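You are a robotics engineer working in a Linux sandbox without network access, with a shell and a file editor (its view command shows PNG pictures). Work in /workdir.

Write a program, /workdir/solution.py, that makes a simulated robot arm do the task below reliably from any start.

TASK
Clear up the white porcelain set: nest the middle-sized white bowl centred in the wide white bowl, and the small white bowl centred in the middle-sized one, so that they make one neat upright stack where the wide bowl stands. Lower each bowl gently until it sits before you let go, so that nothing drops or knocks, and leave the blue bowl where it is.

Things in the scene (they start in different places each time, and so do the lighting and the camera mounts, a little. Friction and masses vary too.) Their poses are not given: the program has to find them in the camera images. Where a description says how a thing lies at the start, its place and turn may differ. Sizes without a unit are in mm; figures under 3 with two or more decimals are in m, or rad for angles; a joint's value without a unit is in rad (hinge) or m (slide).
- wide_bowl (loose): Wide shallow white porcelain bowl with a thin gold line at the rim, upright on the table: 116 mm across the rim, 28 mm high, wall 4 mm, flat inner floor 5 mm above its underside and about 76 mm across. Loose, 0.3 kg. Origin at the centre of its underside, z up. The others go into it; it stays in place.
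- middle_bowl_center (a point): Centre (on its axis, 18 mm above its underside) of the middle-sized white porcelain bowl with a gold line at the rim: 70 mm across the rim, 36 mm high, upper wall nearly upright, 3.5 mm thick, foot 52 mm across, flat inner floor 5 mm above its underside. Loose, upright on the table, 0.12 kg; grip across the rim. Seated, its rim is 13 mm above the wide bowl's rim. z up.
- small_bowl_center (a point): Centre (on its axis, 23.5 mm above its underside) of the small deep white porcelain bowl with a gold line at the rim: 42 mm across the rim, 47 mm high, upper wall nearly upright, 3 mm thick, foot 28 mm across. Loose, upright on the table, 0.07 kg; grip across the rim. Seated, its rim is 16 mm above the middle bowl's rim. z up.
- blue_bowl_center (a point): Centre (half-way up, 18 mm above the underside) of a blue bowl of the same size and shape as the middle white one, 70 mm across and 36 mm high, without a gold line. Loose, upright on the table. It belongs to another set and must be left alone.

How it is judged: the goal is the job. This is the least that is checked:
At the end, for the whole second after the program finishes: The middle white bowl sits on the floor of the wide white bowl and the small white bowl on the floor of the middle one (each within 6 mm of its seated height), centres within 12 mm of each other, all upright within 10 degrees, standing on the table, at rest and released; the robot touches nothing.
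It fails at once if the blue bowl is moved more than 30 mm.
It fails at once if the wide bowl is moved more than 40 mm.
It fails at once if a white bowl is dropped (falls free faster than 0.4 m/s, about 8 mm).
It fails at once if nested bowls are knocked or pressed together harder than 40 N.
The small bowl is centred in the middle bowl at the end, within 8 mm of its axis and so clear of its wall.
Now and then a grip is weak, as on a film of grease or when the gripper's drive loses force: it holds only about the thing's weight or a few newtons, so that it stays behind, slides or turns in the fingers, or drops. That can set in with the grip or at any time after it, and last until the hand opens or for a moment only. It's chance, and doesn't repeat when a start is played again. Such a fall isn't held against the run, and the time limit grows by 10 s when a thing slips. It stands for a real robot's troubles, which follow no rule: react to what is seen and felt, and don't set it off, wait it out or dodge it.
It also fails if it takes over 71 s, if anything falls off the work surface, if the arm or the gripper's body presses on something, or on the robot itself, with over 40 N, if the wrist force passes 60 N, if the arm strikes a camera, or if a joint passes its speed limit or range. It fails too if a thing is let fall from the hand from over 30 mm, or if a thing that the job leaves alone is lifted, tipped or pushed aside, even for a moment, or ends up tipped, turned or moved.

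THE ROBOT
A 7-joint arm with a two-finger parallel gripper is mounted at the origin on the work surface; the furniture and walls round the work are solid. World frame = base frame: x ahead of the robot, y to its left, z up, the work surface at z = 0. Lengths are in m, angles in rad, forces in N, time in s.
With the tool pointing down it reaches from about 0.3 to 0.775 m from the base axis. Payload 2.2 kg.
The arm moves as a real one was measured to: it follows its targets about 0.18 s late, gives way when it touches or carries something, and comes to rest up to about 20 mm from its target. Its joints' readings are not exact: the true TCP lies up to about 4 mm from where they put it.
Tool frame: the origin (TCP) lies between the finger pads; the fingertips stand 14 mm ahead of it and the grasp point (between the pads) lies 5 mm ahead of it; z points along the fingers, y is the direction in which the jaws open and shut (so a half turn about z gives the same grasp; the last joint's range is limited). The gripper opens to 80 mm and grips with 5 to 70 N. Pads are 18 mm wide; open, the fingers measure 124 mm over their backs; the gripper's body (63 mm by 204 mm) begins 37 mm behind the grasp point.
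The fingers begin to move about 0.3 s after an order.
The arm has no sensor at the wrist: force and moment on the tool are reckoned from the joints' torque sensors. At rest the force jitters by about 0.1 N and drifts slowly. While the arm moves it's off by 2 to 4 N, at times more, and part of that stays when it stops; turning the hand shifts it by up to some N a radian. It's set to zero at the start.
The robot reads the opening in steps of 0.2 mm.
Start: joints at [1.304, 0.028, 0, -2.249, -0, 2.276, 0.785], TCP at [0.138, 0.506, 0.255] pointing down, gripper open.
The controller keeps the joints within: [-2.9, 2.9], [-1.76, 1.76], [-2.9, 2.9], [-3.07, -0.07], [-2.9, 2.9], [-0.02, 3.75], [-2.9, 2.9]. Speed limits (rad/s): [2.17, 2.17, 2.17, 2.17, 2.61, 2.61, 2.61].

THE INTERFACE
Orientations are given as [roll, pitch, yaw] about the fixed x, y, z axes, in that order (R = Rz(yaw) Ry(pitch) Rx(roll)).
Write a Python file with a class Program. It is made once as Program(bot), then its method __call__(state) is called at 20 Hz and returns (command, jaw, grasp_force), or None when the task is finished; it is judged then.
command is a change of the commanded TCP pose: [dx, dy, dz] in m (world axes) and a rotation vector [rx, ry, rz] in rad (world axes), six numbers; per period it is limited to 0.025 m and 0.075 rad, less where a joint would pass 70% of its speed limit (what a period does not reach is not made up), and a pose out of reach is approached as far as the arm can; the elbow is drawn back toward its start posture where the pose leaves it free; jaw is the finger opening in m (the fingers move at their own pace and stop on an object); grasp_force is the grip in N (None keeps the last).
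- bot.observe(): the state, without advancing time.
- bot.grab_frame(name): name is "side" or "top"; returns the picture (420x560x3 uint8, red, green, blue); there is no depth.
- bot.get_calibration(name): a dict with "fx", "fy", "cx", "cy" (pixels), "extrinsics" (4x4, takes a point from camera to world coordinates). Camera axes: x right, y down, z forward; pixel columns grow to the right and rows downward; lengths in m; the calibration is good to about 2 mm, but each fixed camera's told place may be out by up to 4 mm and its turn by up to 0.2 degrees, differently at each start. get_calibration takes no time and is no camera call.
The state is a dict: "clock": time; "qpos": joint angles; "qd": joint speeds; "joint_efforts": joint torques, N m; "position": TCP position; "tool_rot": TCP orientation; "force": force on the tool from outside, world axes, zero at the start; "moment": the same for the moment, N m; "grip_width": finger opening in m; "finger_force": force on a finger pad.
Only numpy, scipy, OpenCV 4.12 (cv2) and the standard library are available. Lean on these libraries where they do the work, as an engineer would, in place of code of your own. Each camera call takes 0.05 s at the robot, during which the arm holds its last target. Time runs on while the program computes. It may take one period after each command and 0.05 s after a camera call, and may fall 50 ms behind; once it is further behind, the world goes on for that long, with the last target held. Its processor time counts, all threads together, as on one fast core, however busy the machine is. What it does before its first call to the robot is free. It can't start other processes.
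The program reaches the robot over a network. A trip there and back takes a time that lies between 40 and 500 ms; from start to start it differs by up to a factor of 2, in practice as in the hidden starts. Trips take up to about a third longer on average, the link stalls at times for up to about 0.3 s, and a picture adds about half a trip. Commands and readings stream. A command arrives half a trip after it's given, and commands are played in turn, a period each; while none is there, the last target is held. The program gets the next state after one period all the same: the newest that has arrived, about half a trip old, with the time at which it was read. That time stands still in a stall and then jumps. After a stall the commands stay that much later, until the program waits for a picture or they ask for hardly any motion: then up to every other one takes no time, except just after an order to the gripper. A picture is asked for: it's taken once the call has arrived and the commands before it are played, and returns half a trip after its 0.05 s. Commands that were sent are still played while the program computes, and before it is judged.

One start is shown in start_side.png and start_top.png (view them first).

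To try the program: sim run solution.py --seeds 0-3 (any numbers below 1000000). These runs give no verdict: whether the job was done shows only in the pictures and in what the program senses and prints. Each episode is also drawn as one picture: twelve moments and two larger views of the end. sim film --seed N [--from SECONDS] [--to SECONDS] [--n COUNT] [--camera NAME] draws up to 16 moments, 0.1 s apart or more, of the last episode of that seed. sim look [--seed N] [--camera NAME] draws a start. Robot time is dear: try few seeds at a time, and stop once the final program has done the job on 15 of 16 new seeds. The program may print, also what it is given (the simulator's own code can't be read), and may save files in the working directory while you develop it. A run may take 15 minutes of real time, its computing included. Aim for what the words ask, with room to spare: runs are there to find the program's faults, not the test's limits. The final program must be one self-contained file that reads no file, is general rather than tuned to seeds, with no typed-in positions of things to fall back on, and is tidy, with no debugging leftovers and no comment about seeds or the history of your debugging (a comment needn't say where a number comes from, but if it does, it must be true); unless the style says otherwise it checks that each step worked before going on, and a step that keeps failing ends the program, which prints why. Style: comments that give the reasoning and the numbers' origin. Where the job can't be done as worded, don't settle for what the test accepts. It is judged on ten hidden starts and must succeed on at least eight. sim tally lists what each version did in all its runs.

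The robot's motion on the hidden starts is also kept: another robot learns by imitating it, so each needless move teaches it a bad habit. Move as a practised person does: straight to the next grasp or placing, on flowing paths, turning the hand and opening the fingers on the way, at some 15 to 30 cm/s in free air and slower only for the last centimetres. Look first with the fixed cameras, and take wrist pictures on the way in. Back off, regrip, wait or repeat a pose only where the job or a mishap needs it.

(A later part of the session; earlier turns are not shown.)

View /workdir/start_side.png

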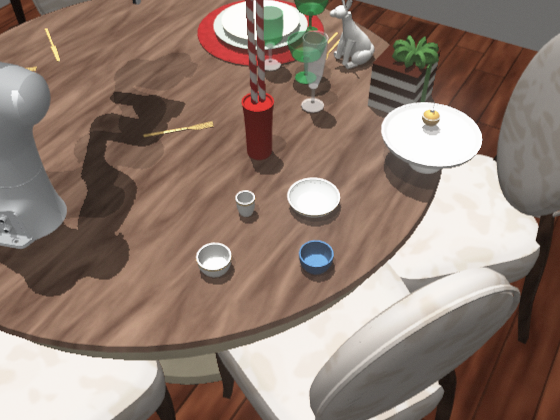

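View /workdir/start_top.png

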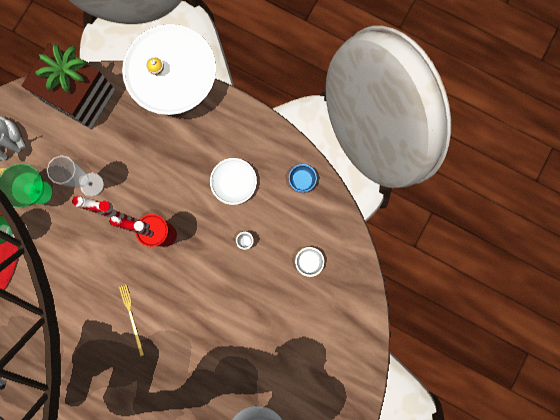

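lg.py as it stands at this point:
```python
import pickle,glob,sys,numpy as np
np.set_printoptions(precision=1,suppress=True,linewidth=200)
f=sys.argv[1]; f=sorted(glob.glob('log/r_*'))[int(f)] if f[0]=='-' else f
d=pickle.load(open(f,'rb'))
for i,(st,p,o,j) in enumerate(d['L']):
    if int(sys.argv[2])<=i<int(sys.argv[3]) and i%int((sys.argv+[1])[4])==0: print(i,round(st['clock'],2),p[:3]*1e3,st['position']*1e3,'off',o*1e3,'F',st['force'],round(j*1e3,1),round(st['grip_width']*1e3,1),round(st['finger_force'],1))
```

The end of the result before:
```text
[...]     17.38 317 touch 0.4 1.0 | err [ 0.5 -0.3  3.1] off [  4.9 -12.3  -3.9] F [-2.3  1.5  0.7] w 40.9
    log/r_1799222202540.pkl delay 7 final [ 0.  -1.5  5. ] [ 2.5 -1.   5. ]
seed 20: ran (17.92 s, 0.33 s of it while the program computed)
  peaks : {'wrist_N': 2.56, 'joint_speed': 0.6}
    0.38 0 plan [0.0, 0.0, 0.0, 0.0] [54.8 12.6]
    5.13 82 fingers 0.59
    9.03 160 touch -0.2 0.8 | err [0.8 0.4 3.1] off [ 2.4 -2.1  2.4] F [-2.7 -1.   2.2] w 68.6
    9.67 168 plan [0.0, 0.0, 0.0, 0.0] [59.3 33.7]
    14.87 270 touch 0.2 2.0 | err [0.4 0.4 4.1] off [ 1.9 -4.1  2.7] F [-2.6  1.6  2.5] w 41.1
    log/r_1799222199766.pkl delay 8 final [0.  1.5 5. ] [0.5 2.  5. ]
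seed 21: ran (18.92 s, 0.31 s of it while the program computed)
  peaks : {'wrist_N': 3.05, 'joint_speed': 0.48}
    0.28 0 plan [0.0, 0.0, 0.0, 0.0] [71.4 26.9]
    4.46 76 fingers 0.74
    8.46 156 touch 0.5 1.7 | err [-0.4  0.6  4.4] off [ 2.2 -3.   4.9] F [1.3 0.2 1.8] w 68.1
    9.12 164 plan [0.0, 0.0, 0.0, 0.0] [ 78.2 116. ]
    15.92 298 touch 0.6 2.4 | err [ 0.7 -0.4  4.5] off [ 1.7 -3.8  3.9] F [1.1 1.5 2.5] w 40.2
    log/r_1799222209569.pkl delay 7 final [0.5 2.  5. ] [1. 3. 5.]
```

```bash
cd /workdir; python3 lg.py log/r_1799222159608.pkl 104 146; python3 lg.py log/r_1799222151494.pkl 108 178 | cut -c1-130; python3 lg.py log/r_1799222202540.pkl 30 135 3; grep -A22 "seed 19: ran" out_14-21.txt | cut -c1-140
```

```text
104 5.87 [634.4  14.6  40. ] [633.5  14.8  41.5] off [ 2.5 -1.7  4.2] F [-2.1  0.3  1.5] 55.0 79.7 0.0
105 5.91 [634.4  14.6  40. ] [633.4  14.6  41.4] off [ 2.6 -1.6  4.2] F [-2.   0.4  1.4] 55.0 77.2 0.0
106 5.92 [634.4  14.6  40. ] [633.4  14.6  41.3] off [ 2.7 -1.6  4.1] F [-2.   0.4  1.5] 55.0 76.0 0.0
107 5.92 [634.4  14.6  40. ] [633.4  14.6  41.3] off [ 2.7 -1.6  4.1] F [-2.   0.4  1.5] 55.0 76.0 0.0
108 5.92 [634.4  14.6  40. ] [633.4  14.6  41.3] off [ 2.7 -1.6  4.1] F [-2.   0.4  1.5] 55.0 76.0 0.0
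109 6.12 [634.4  14.6  40.8] [633.6  14.4  41.2] off [ 2.  -1.3  5.3] F [-2.4  0.6  3. ] 55.0 67.9 25.0
110 6.17 [634.4  14.6  43.3] [633.6  14.4  41.2] off [ 2.3 -1.4  5.3] F [-2.4  0.7  3. ] 55.0 67.9 25.0
111 6.22 [634.4  14.6  47.4] [633.6  14.4  41.2] off [ 2.6 -1.4  5.3] F [-1.9  0.7  2.3] 55.0 67.9 18.7
112 6.27 [634.2  14.6  52.9] [633.6  14.4  41.1] off [ 2.8 -1.4  5.3] F [-2.1  0.5  2.2] 55.0 68.3 5.0
113 6.31 [632.6  14.7  58.3] [633.6  14.4  41.1] off [ 2.9 -1.4  5.3] F [-1.9  0.6  2.1] 55.0 68.3 4.1
114 6.37 [629.2  14.9  63.4] [633.6  14.5  41. ] off [ 3.  -1.4  5.3] F [-1.9  0.5  2. ] 55.0 68.3 3.9
115 6.42 [623.7  15.3  68.4] [633.6  14.5  40.9] off [ 3.  -1.4  5.3] F [-1.9  0.4  2.1] 55.0 68.3 3.9
116 6.47 [616.   15.8  73.1] [633.6  14.5  40.9] off [ 3.  -1.4  5.3] F [-1.8  0.4  1.2] 55.0 68.3 3.9
117 6.52 [606.1  16.5  77.3] [633.8  14.6  41.3] off [ 3.  -1.4  5.3] F [-2.3  0.3  0.7] 55.0 68.3 3.9
118 6.57 [594.4  17.3  80.9] [634.2  14.6  42.3] off [ 2.9 -1.4  5.3] F [-2.   0.5 -0.2] 55.0 68.3 3.9
119 6.62 [582.1  18.1  83.5] [634.9  14.6  44.3] off [ 2.9 -1.4  5.3] F [-1.9  0.5 -0.6] 55.0 68.3 3.9
120 6.67 [569.6  18.9  85.3] [635.5  14.7  47.5] off [ 2.8 -1.4  5.3] F [-0.9 -0.2 -1.5] 55.0 68.3 3.9
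121 6.72 [557.1  19.8  86.5] [635.7  14.7  51.6] off [ 2.7 -1.4  5.3] F [-0.4  0.2 -0.7] 55.0 63.8 0.0
122 6.77 [557.1  19.8  86.5] [634.8  14.8  56.4] off [ 2.7 -1.4  5.3] F [-0.9  0.5 -0.9] 78.1 58.1 0.0
123 6.82 [557.1  19.8  86.5] [632.5  15.1  61.5] off [ 2.7 -1.4  5.3] F [-0.1  0.5 -0.4] 78.1 56.1 0.0
124 6.87 [557.1  19.8  86.5] [628.3  15.4  66.5] off [ 2.7 -1.4  5.3] F [ 1.9  0.4 -0.4] 78.1 55.4 0.0
125 6.92 [557.1  19.8  86.5] [621.7  15.8  71.2] off [ 2.7 -1.4  5.3] F [ 2.8  0.  -0.9] 78.1 55.2 0.0
126 6.97 [557.1  19.8  86.5] [613.2  16.3  75.5] off [ 2.7 -1.4  5.3] F [ 2.9 -0.4 -2.1] 78.1 54.9 0.0
127 7.02 [557.1  19.8  86.5] [603.3  16.8  79.3] off [ 2.7 -1.4  5.3] F [ 2.5 -0.2 -2. ] 78.1 54.9 0.0
128 7.07 [557.1  19.8  86.5] [592.4  17.3  82.5] off [ 2.7 -1.4  5.3] F [ 2.7 -0.4 -0.3] 78.1 54.9 0.0
129 7.12 [557.1  19.8  86.5] [581.7  17.8  85. ] off [ 2.7 -1.4  5.3] F [ 1.  -0.3  1.3] 78.1 54.9 0.0
130 7.17 [557.1  19.8  86.5] [572.9  18.4  87. ] off [ 2.7 -1.4  5.3] F [ 0.1 -0.7  0.4] 78.1 54.9 0.0
131 7.21 [557.1  19.8  86.5] [567.2  18.8  88.4] off [ 2.7 -1.4  5.3] F [-0.6 -0.6  0.3] 78.1 54.9 0.0
132 7.27 [557.1  19.8  86.5] [561.9  19.3  89.8] off [ 2.7 -1.4  5.3] F [ 0.1  0.1 -0.3] 78.1 54.9 0.0
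133 7.32 [557.1  19.8  86.5] [559.1  19.7  90.5] off [ 2.7 -1.4  5.3] F [1.1 0.7 0.3] 78.1 56.5 0.0
134 7.37 [557.1  19.8  86.5] [557.6  19.9  90.8] off [ 2.7 -1.4  5.3] F [ 1.   0.4 -0.2] 78.1 60.4 0.0
135 7.42 [557.1  19.8  86.5] [556.8  20.1  90.7] off [ 2.7 -1.4  5.3] F [ 1.5  0.2 -0. ] 78.1 65.1 0.0
136 7.47 [557.1  19.8  86.5] [556.5  20.3  90.4] off [ 2.7 -1.4  5.3] F [ 1.8 -0.1 -0.1] 78.1 69.9 0.0
137 7.52 [557.1  19.8  86.5] [556.3  20.4  90.2] off [ 2.7 -1.4  5.3] F [1.7 0.  0.2] 78.1 74.7 0.0
138 7.56 [557.1  19.8  87.4] [556.2  20.6  90.1] off [ 3.  -1.7  4.5] F [1.6 0.  0.3] 78.1 76.7 0.0
139 7.62 [557.1  19.8  90. ] [556.1  20.7  90.1] off [ 3.2 -1.9  3.9] F [ 1.5 -0.2  0.5] 78.1 77.6 0.0
140 7.67 [557.1  19.8  93.1] [556.1  20.8  90.1] off [ 3.3 -2.1  3.4] F [ 1.6 -0.1  0.6] 78.1 77.9 0.0
141 7.72 [557.1  19.8  95.8] [556.1  20.8  90. ] off [ 3.4 -2.2  3. ] F [ 1.5 -0.3  0.6] 78.1 78.1 0.0
142 7.77 [557.1  19.8  98.1] [556.1  20.8  90. ] off [ 3.5 -2.2  2.7] F [ 1.4 -0.2  0.8] 78.1 78.1 0.0
143 7.82 [557.1  19.8 100.1] [556.1  20.7  90. ] off [ 3.6 -2.2  2.7] F [ 1.2 -0.1  0.7] 78.1 78.1 0.0
144 7.86 [557.1  19.8 101. ] [556.1  20.6  90. ] off [ 3.6 -2.2  2.7] F [1.2 0.  0.7] 78.1 78.1 0.0
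145 7.91 [557.9  19.7 100.8] [556.1  20.5  89.9] off [ 3.3 -2.1  3.1] F [1.2 0.1 0.9] 78.1 78.1 0.0
108 6.17 [612.3  -1.6  40.9] [611.6  -2.   40.5] off [ 2.3 -1.5  4.8] F [-3.3  0.6  3.4] 55.0 67.9 25.0
109 6.22 [612.3  -1.6  43.5] [611.7  -2.   40.5] off [ 2.6 -1.4  4.8] F [-3.2  0.7  3.2] 55.0 67.9 25.0
110 6.26 [612.3  -1.6  47.8] [611.7  -2.   40.5] off [ 2.8 -1.4  4.8] F [-3.2  0.7  3.2] 55.0 67.9 25.0
111 6.32 [612.   -1.7  52.8] [611.7  -1.9  40.5] off [ 3.  -1.3  4.8] F [-3.2  0.7  3.2] 55.0 67.9 25.0
112 6.36 [610.2  -2.2  57.5] [611.7  -1.9  40.5] off [ 3.2 -1.3  4.8] F [-3.   0.6  2.7] 55.0 67.9 25.0
113 6.42 [606.3  -3.4  62.1] [611.7  -1.9  40.5] off [ 3.2 -1.3  4.8] F [-2.9  0.9  1.3] 55.0 67.9 25.0
114 6.47 [600.1  -5.2  66.6] [611.9  -1.8  40.8] off [ 3.2 -1.3  4.8] F [-2.9  0.9  0.6] 55.0 67.9 25.0
115 6.51 [591.7  -7.7  70.7] [612.2  -1.8  41.5] off [ 3.  -1.3  4.8] F [-2.9  0.8 -0. ] 55.0 67.9 25.0
116 6.56 [581.4 -10.8  74.5] [612.8  -1.8  43.3] off [ 2.9 -1.3  4.8] F [-2.2  0.6 -0.9] 55.0 67.9 25.0
117 6.57 [569.5 -14.3  77.7] [612.9  -1.8  43.7] off [ 2.9 -1.3  4.8] F [-2.   0.6 -1. ] 55.0 67.9 25.0
118 6.57 [557.3 -17.9  80.2] [612.9  -1.8  43.7] off [ 2.9 -1.3  4.8] F [-2.   0.6 -1. ] 55.0 67.9 25.0
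119 6.57 [545.1 -21.6  82.1] [612.9  -1.8  43.7] off [ 2.9 -1.3  4.8] F [-2.   0.6 -1. ] 55.0 67.9 25.0
120 6.57 [532.7 -25.3  83.7] [612.9  -1.8  43.7] off [ 2.9 -1.3  4.8] F [-2.   0.6 -1. ] 55.0 67.9 25.0
121 6.57 [520.3 -28.9  84.9] [612.9  -1.8  43.7] off [ 2.9 -1.3  4.8] F [-2.   0.6 -1. ] 55.0 67.9 25.0
122 6.87 [507.9 -32.6  85.7] [601.   -7.   66.4] off [ 2.9 -1.3  4.8] F [-1.5  1.7  0.8] 55.0 67.9 25.0
123 6.91 [495.5 -36.3  86.3] [598.7  -8.   68.8] off [ 2.8 -1.4  4.8] F [-1.4  1.2  1.6] 55.0 67.9 25.0
124 6.96 [483.1 -40.   86.5] [596.5  -8.7  70.8] off [ 2.7 -1.5  4.8] F [-0.7  1.   1.1] 55.0 67.9 25.0
125 7.01 [470.7 -43.7  86.5] [594.2  -9.2  72. ] off [ 2.5 -1.7  4.8] F [0.8 1.1 1.5] 55.0 67.9 25.0
126 7.07 [458.6 -47.3  86.1] [589.3 -10.3  72.7] off [ 2.3 -1.9  4.8] F [2.2 1.1 1.7] 55.0 67.9 25.0
127 7.12 [448.2 -50.4  85.5] [583.  -12.1  73.2] off [ 2.1 -2.1  4.8] F [1.9 1.1 0.9] 55.0 67.9 25.0
128 7.17 [439.2 -53.1  84.6] [575.  -14.8  73.9] off [ 2.  -2.2  4.8] F [ 1.8 -0.5  1. ] 55.0 67.9 25.0
129 7.21 [431.5 -55.3  83.5] [567.1 -17.6  74.7] off [ 1.8 -2.4  4.8] F [ 1.  -0.3  1.4] 55.0 67.9 25.0
130 7.27 [425.1 -57.2  82.2] [554.6 -22.2  76.1] off [ 1.6 -2.5  4.8] F [ 1.3 -0.   0.4] 55.0 67.9 25.0
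131 7.32 [420.6 -58.6  80.6] [543.  -26.4  77.6] off [ 1.4 -2.6  4.8] F [-1.3  0.1 -0.1] 55.0 67.9 25.0
132 7.36 [417.9 -59.4  78.8] [532.8 -30.   78.8] off [ 1.3 -2.8  4.8] F [-1.   1.3  0.4] 55.0 67.9 25.0
133 7.42 [417.4 -59.5  76.2] [518.  -34.8  80.5] off [ 1.1 -2.9  4.8] F [-0.8  0.5  0.2] 55.0 67.9 25.0
134 7.47 [417.4 -59.5  72. ] [505.1 -38.7  81.6] off [ 1.  -2.9  4.8] F [-0.7  0.6  1.5] 55.0 67.9 25.0
135 7.51 [417.4 -59.5  68.1] [494.2 -41.9  82.4] off [ 0.8 -3.   4.8] F [-1.   1.6  1.6] 55.0 67.9 25.0
136 7.57 [417.4 -59.5  64.7] [479.  -46.1  83. ] off [ 0.8 -3.1  4.8] F [-1.1  1.4  1.7] 55.0 67.9 25.0
137 7.62 [417.4 -59.5  61.8] [466.5 -49.4  83.2] off [ 0.7 -3.1  4.8] F [-0.8  1.1  1.8] 55.0 67.9 25.0
138 7.67 [417.4 -59.5  59.3] [454.8 -52.5  83.1] off [ 0.6 -3.1  4.8] F [-1.7  1.3  0.9] 55.0 67.9 25.0
139 7.72 [417.4 -59.5  57.2] [444.2 -55.1  82.8] off [ 0.6 -3.1  4.8] F [-2.1  0.4  0.9] 55.0 67.9 25.0
140 7.76 [417.4 -59.5  55.5] [436.3 -56.8  82.3] off [ 0.6 -3.1  4.8] F [-2.4  0.5  0. ] 55.0 67.9 25.0
141 7.81 [417.4 -59.5  54.4] [428.4 -58.4  81.6] off [ 0.6 -3.   4.8] F [-1.8  0.2  1.2] 55.0 67.9 25.0
142 7.87 [417.4 -59.5  53.3] [421.4 -59.7  80.2] off [ 0.7 -3.   4.8] F [-1.3 -0.4  1.5] 55.0 67.9 25.0
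143 7.92 [417.4 -59.5  52.2] [417.8 -60.4  78.5] off [ 0.8 -2.9  4.8] F [-1.   0.3  1.3] 55.0 67.9 25.0
144 7.96 [417.4 -59.5  51.1] [416.1 -60.7  77. ] off [ 0.8 -2.8  4.8] F [-2.1  0.5  0.9] 55.0 67.9 25.0
145 8.02 [417.4 -59.5  50. ] [415.7 -60.8  74.7] off [ 0.9 -2.7  4.8] F [-1.3  0.6  1.6] 55.0 67.9 25.0
146 8.07 [417.4 -59.5  49.4] [415.8 -60.7  72.4] off [ 0.9 -2.7  4.8] F [-1.7  0.4  1.9] 55.0 67.9 25.0
147 8.11 [417.4 -59.5  48.8] [415.7 -60.5  70. ] off [ 1.1 -2.7  4.8] F [-1.6  0.5  2. ] 55.0 67.9 25.0
148 8.17 [417.4 -59.5  48.2] [415.2 -60.2  66.3] off [ 1.6 -2.7  4.8] F [-1.5  0.2  2.4] 55.0 67.9 25.0
149 8.21 [417.4 -59.5  47.6] [414.9 -60.   63.7] off [ 2.  -2.7  4.8] F [-1.4  0.3  2.7] 55.0 67.9 25.0
150 8.27 [417.4 -59.5  47. ] [414.5 -59.9  60.4] off [ 2.5 -2.7  4.8] F [-1.7  0.7  3.3] 55.0 67.9 25.0
151 8.32 [417.4 -59.5  46.4] [414.4 -59.8  57.9] off [ 2.8 -2.7  4.8] F [-1.   0.8  2.5] 55.0 67.9 25.0
152 8.37 [417.4 -59.5  45.8] [414.4 -59.8  55.9] off [ 3.  -2.7  4.8] F [-1.3  0.5  2.6] 55.0 67.9 25.0
153 8.42 [417.4 -59.5  45.2] [414.6 -59.8  54.3] off [ 3.1 -2.6  4.8] F [-1.7  0.1  2.4] 55.0 67.9 25.0
154 8.45 [417.4 -59.5  44.6] [414.8 -59.8  53.4] off [ 3.2 -2.6  4.8] F [-1.6 -0.1  2.2] 55.0 67.9 25.0
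155 8.52 [417.4 -59.5  44. ] [415.1 -59.8  52. ] off [ 3.3 -2.6  4.8] F [-1.4  0.1  2.4] 55.0 67.9 18.9
156 8.56 [417.4 -59.5  43.4] [415.3 -59.7  51.3] off [ 3.5 -2.6  4.8] F [-1.6  0.2  2.9] 55.0 68.1 11.0
157 8.62 [417.4 -59.5  42.8] [415.6 -59.7  50.6] off [ 3.6 -2.6  4.8] F [-1.6  0.4  2.5] 55.0 67.9 25.0
158 8.67 [417.4 -59.5  42.2] [416.  -59.7  50. ] off [ 3.6 -2.6  4.8] F [-1.9  0.3  2.5] 55.0 67.9 25.0
159 8.72 [417.4 -59.5  41.6] [416.3 -59.6  49.6] off [ 3.6 -2.6  4.8] F [-2.1  0.4  2.4] 55.0 67.9 25.0
160 8.77 [417.4 -59.5  41. ] [416.7 -59.6  49.2] off [ 3.4 -2.6  4.8] F [-2.2  0.2  3.1] 55.0 67.9 25.0
161 8.82 [417.4 -59.5  40.4] [417.2 -59.6  49. ] off [ 3.2 -2.5  4.8] F [-2.7  0.3  5. ] 55.0 67.9 25.0
162 8.86 [417.4 -59.5  39.8] [417.6 -59.6  49. ] off [ 3.  -2.5  4.8] F [-2.6  0.5  4.3] 55.0 67.9 25.0
163 8.91 [417.4 -59.5  39.2] [418.  -59.6  49.1] off [ 2.8 -2.5  4.8] F [-2.6  0.6  3.8] 55.0 67.9 25.0
164 8.96 [417.4 -59.5  38.6] [418.4 -59.5  49. ] off [ 2.6 -2.6  4.8] F [-2.8  0.2  4.6] 55.0 67.9 25.0
165 9.02 [417.4 -59.5  38. ] [418.7 -59.5  48.9] off [ 2.4 -2.6  4.8] F [-3.   0.1  5.6] 55.0 67.9 25.0
166 9.06 [417.4 -59.5  37.4] [418.8 -59.5  48.9] off [ 2.2 -2.6  4.8] F [-3.1  0.3  5.8] 55.0 67.9 25.0
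167 9.12 [417.4 -59.5  40.9] [419.  -59.5  48.9] off [ 2.2 -2.6  4.8] F [-3.1  0.2  6.3] 80.0 67.9 25.0
168 9.15 [417.4 -59.5  44.4] [419.1 -59.5  48.9] off [ 2.2 -2.6  4.8] F [-3.2  0.2  6.6] 80.0 67.9 25.0
169 9.22 [417.4 -59.5  47.9] [419.3 -59.5  48.9] off [ 2.2 -2.6  4.8] F [-3.4  0.2  7.4] 80.0 67.9 25.0
170 9.27 [417.4 -59.5  47.9] [419.3 -59.5  48.9] off [ 2.2 -2.6  4.8] F [-3.4  0.2  7.9] 80.0 67.9 25.0
171 9.31 [417.4 -59.5  47.9] [419.4 -59.5  48.8] off [ 2.2 -2.6  4.8] F [-3.5  0.2  8.2] 80.0 67.9 25.0
172 9.37 [417.4 -59.5  47.9] [419.5 -59.6  48.8] off [ 2.2 -2.6  4.8] F [-3.8  0.3  8.6] 80.0 67.9 25.0
173 9.41 [417.4 -59.5  47.9] [419.6 -59.6  48.8] off [ 2.2 -2.6  4.8] F [-4.   0.2  9.2] 80.0 67.9 25.0
174 9.47 [417.4 -59.5  47.9] [419.7 -59.6  48.8] off [ 2.2 -2.6  4.8] F [-4.1  0.3  9.8] 80.0 67.9 25.0
175 9.52 [417.4 -59.5  48.8] [419.8 -59.6  48.8] off [ 1.5 -2.6  4.5] F [-4.   0.3 10.2] 80.0 67.9 25.0
176 10.07 [417.4 -59.5  51.3] [420.2 -59.4  48.9] off [ 0.9 -2.7  4.3] F [-2.7  0.5  2.9] 80.0 79.9 0.0
177 10.12 [417.4 -59.5  55.4] [420.2 -59.4  48.9] off [ 0.6 -2.7  4.2] F [-2.8  0.6  2.9] 80.0 79.9 0.0
30 2.27 [262.7 181.  200. ] [234.5 272.2 215. ] off [-0.6 -0.8  3.2] F [ 0.5  2.9 -0.5] 80.0 79.9 0.0
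33 2.42 [274.8 144.9 193.2] [247.1 235.1 209.2] off [-0.8 -0.8  3.3] F [ 0.4  1.7 -1. ] 80.0 79.9 0.0
36 2.44 [286.6 108.7 186.1] [248.4 231.  208.6] off [-0.8 -0.8  3.3] F [-0.2  1.9 -1.1] 80.0 79.9 0.0
39 2.73 [297.8  72.4 178.7] [268.9 163.9 197.6] off [-0.9 -0.7  3.3] F [ 1.7  0.  -2. ] 80.0 79.9 0.0
42 2.88 [308.5  36.  170.9] [271.5 148.3 195.1] off [-0.4 -0.9  2.9] F [-0.2  2.3 -0.1] 80.0 79.9 0.0
45 3.02 [318.5  -0.4 162.7] [280.3 122.5 189.5] off [ 0.  -1.3  2.5] F [ 2.   3.7 -0.7] 80.0 79.9 0.0
48 3.18 [327.7 -37.  153.9] [292.9  83.9 182.7] off [ 0.3 -1.6  2.1] F [ 0.9  2.9 -2.3] 80.0 79.9 0.0
51 3.33 [336.  -73.6 144.5] [303.6  48.3 176.7] off [ 0.7 -1.9  1.6] F [ 0.5  4.4 -2.5] 80.0 79.9 0.0
54 3.48 [ 343.1 -110.2  134.3] [313.  14. 169.] off [ 1.1 -2.2  1.1] F [ 0.2  2.5 -0. ] 80.0 79.9 0.0
57 3.62 [ 348.6 -145.8  123.5] [321.6 -16.5 161.5] off [ 1.4 -2.5  0.6] F [ 2.4  4.3 -0.1] 80.0 79.9 0.0
60 3.78 [ 351.8 -174.5  113.8] [331.8 -56.6 150.9] off [ 1.7 -2.9  0.1] F [ 0.5  4.5 -0.5] 80.0 79.9 0.0
63 3.92 [ 353.6 -203.   103.1] [337.6 -92.6 140.8] off [ 2.  -3.1 -0.3] F [-0.   4.1 -1.6] 80.0 79.9 0.0
66 4.08 [ 353.6 -228.9   92. ] [ 342.6 -129.   128.2] off [ 2.3 -3.4 -0.6] F [ 0.4  1.8 -0.9] 80.0 79.9 0.0
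69 4.22 [ 352.6 -244.9   83.8] [ 346.  -152.9  119.6] off [ 2.6 -3.7 -0.9] F [-0.4  2.7 -0.6] 80.0 79.9 0.0
72 4.35 [ 351.6 -254.7   77.7] [ 351.1 -173.5  114.6] off [ 2.6 -4.1 -1.6] F [-0.8  3.7  0. ] 80.0 79.9 0.0
75 4.51 [ 351.  -258.5   72. ] [ 355.9 -203.   105.7] off [ 2.1 -4.5 -2.3] F [ 0.6  4.7 -0.8] 80.0 79.9 0.0
78 4.67 [ 351.  -258.5   70.5] [ 353.1 -229.1   92.2] off [ 2.2 -4.7 -2.6] F [ 2.8  2.9 -1.6] 80.0 79.9 0.0
81 4.83 [ 351.  -258.5   70.5] [ 350.2 -242.4   82.5] off [ 2.6 -4.9 -2.9] F [ 0.3  1.5 -0.7] 80.0 79.9 0.0
84 4.97 [ 351.  -258.5   70.5] [ 349.3 -248.7   75.8] off [ 3.1 -5.5 -3.2] F [ 0.7  1.6 -0.1] 80.0 79.9 0.0
87 5.5 [ 351.  -258.8   70. ] [ 348.9 -250.    69.1] off [  4.5 -10.   -1.8] F [ 1.5  2.5 -0.2] 80.0 79.9 0.0
90 5.65 [ 350.9 -259.8   68.3] [ 348.7 -250.4   69.2] off [  5.  -11.2  -1.8] F [ 1.3  2.5 -0.4] 80.0 79.9 0.0
93 5.81 [ 350.7 -261.3   65.8] [ 349.8 -251.4   69. ] off [  5.  -11.9  -1.6] F [ 0.7  1.8 -0.5] 80.0 79.9 0.0
96 5.97 [ 350.5 -262.8   63. ] [ 351.6 -253.8   67.6] off [  4.8 -12.3  -1.4] F [-1.   1.7 -1.2] 80.0 79.9 0.0
99 6.11 [ 350.4 -264.    61.1] [ 351.2 -256.1   67.1] off [  4.8 -12.7  -1.4] F [-0.   2.7 -1.2] 80.0 79.9 0.0
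102 6.27 [ 350.3 -264.7   59.8] [ 349.7 -259.2   67.3] off [  5.  -12.9  -1.8] F [ 0.6  3.  -1.4] 80.0 79.9 0.0
105 6.42 [ 350.3 -264.9   53.3] [ 348.8 -262.7   66.5] off [  5.2 -12.8  -2.3] F [ 1.3  2.5 -0.2] 80.0 79.9 0.0
108 6.56 [ 350.3 -264.9   45.3] [ 348.9 -265.    64.1] off [  5.5 -12.6  -2.7] F [-0.2  2.9  0.6] 80.0 79.9 0.0
111 6.71 [ 350.3 -264.9   42.5] [ 350.3 -266.5   59.8] off [  5.3 -12.   -2.8] F [0.  2.4 1.2] 80.0 79.9 0.0
114 6.85 [ 350.3 -264.9   42.5] [ 351.3 -265.    51.9] off [  4.7 -12.5  -2.9] F [0.  2.2 1.9] 80.0 79.9 0.0
117 7.01 [ 350.3 -264.9   42.5] [ 351.8 -262.3   43.8] off [  4.3 -14.1  -2.5] F [ 1.2  1.8 -0.9] 55.0 79.9 0.0
120 7.16 [ 350.3 -264.9   42.5] [ 352.1 -261.2   41.3] off [  3.6 -15.3  -1.8] F [ 0.7  1.7 -0.3] 55.0 79.9 0.1
123 7.31 [ 350.3 -264.9   42.5] [ 351.9 -261.7   40.9] off [  3.2 -16.   -1.3] F [ 0.8  1.6 -0.4] 55.0 79.9 0.0
126 7.46 [ 350.3 -264.9   42.5] [ 351.  -262.7   40.7] off [  3.4 -16.4  -0.6] F [ 0.6  1.3 -0.6] 55.0 78.3 0.0
129 7.62 [ 350.3 -264.9   43.4] [ 350.  -264.    41.1] off [  4.5 -13.8  -2.9] F [ 0.7  1.  -2.3] 55.0 68.6 25.0
132 7.77 [ 350.4 -264.7   54. ] [ 349.5 -264.6   41.3] off [  4.4 -15.2  -2.9] F [ 0.8  1.  -2.5] 55.0 68.6 25.0
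seed 19: ran (20.83 s, 0.35 s of it while the program computed)
  peaks (forces smoothed over 0.04 s; joint_speed as a share of its limit): {'wrist_N': 3.21, 'joint_speed': 0.7}
  printed:
    0.52 0 survey [-1. -6.] [488.6 225.8] [882.9 194.8]
    0.52 0 plan [0.0, 10.0, 25.0, 0.0] [ 18.7 229.2]
    5.39 85 fingers 0.75
    5.39 85 shift [0.2 3.4] [-0.5 -3. ] | err [-1.6  9.2 -0.9] off [ 3.1 -5.5 -3.2] F [1.3 2.5 0.4] w 79.9
    6.42 105 entry | err [-1.6  2.2  9.7] off [  5.1 -12.9  -2.2] F [ 1.3  2.5 -0.2] w 79.9
    6.42 105 down | err [-1.6  2.2  9.7] off [  5.1 -12.9  -2.2] F [ 1.3  2.5 -0.2] w 79.9
    6.96 116 close | err [1.3 1.9 3.4] off [  4.6 -13.1  -2.9] F [ 1.   2.5 -0.2] w 79.9
    7.62 129 closed | err [-0.4  0.9 -1.4] off [  4.6 -13.1  -2.9] F [ 0.7  1.  -2.3] w 68.6
    10.12 179 near [544.9 106.3  46.1 174.5 436.3] | err [-0.1  1.5 17. ] off [  4.6 -14.9  -2.9] F [ 2.5  1.7 -1.7] w 68.6
    10.9 195 touch 0.1 1.2 | err [ 1.  -0.3  2.2] off [  3.5 -14.8  -2.9] F [-0.8  2.  -0.8] w 68.6
    11.59 203 released | err [ 0.9 -1.  -0.8] off [  3.5 -14.8  -2.9] F [-0.5  2.  -0.8] w 79.7
    11.59 203 gold middle [545.7 106.8] 0.11
    11.59 203 shift2 [-0.4  3.3] | err [ 0.9 -1.  -0.8] off [  3.5 -14.8  -2.9] F [-0.5  2.  -0.8] w 79.7
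    11.59 203 plan [10.0, 10.0, 25.0, 25.0] [24.6 48.3]
    13.28 235 entry | err [-12.8  31.2  27.2] off [  4.3 -16.1  -2.1] F [1.8 3.4 1.2] w 64.0
    13.28 235 down | err [-12.8  31.2  27.2] off [  4.3 -16.1  -2.1] F [1.8 3.4 1.2] w 64.0
    13.88 247 close | err [ 0.4 -2.5  2.7] off [  3.7 -13.8  -3.9] F [-0.9  1.9  0.4] w 64.0
    14.73 264 closed | err [ 2.   1.8 -3. ] off [  3.7 -13.8  -3.9] F [-1.2  1.  -0.2] w 40.9
    16.51 300 near [545.9 105.   60.5 174.5 436.3] | err [-6.2  2.8 24.6] off [ -0.9 -13.6  -3.9] F [-0.4  2.7 -0.4] w 40.9
    17.38 317 touch 0.4 1.0 | err [ 0.5 -0.3  3.1] off [  4.9 -12.3  -3.9] F [-2.3  1.5  0.7] w 40.9
```

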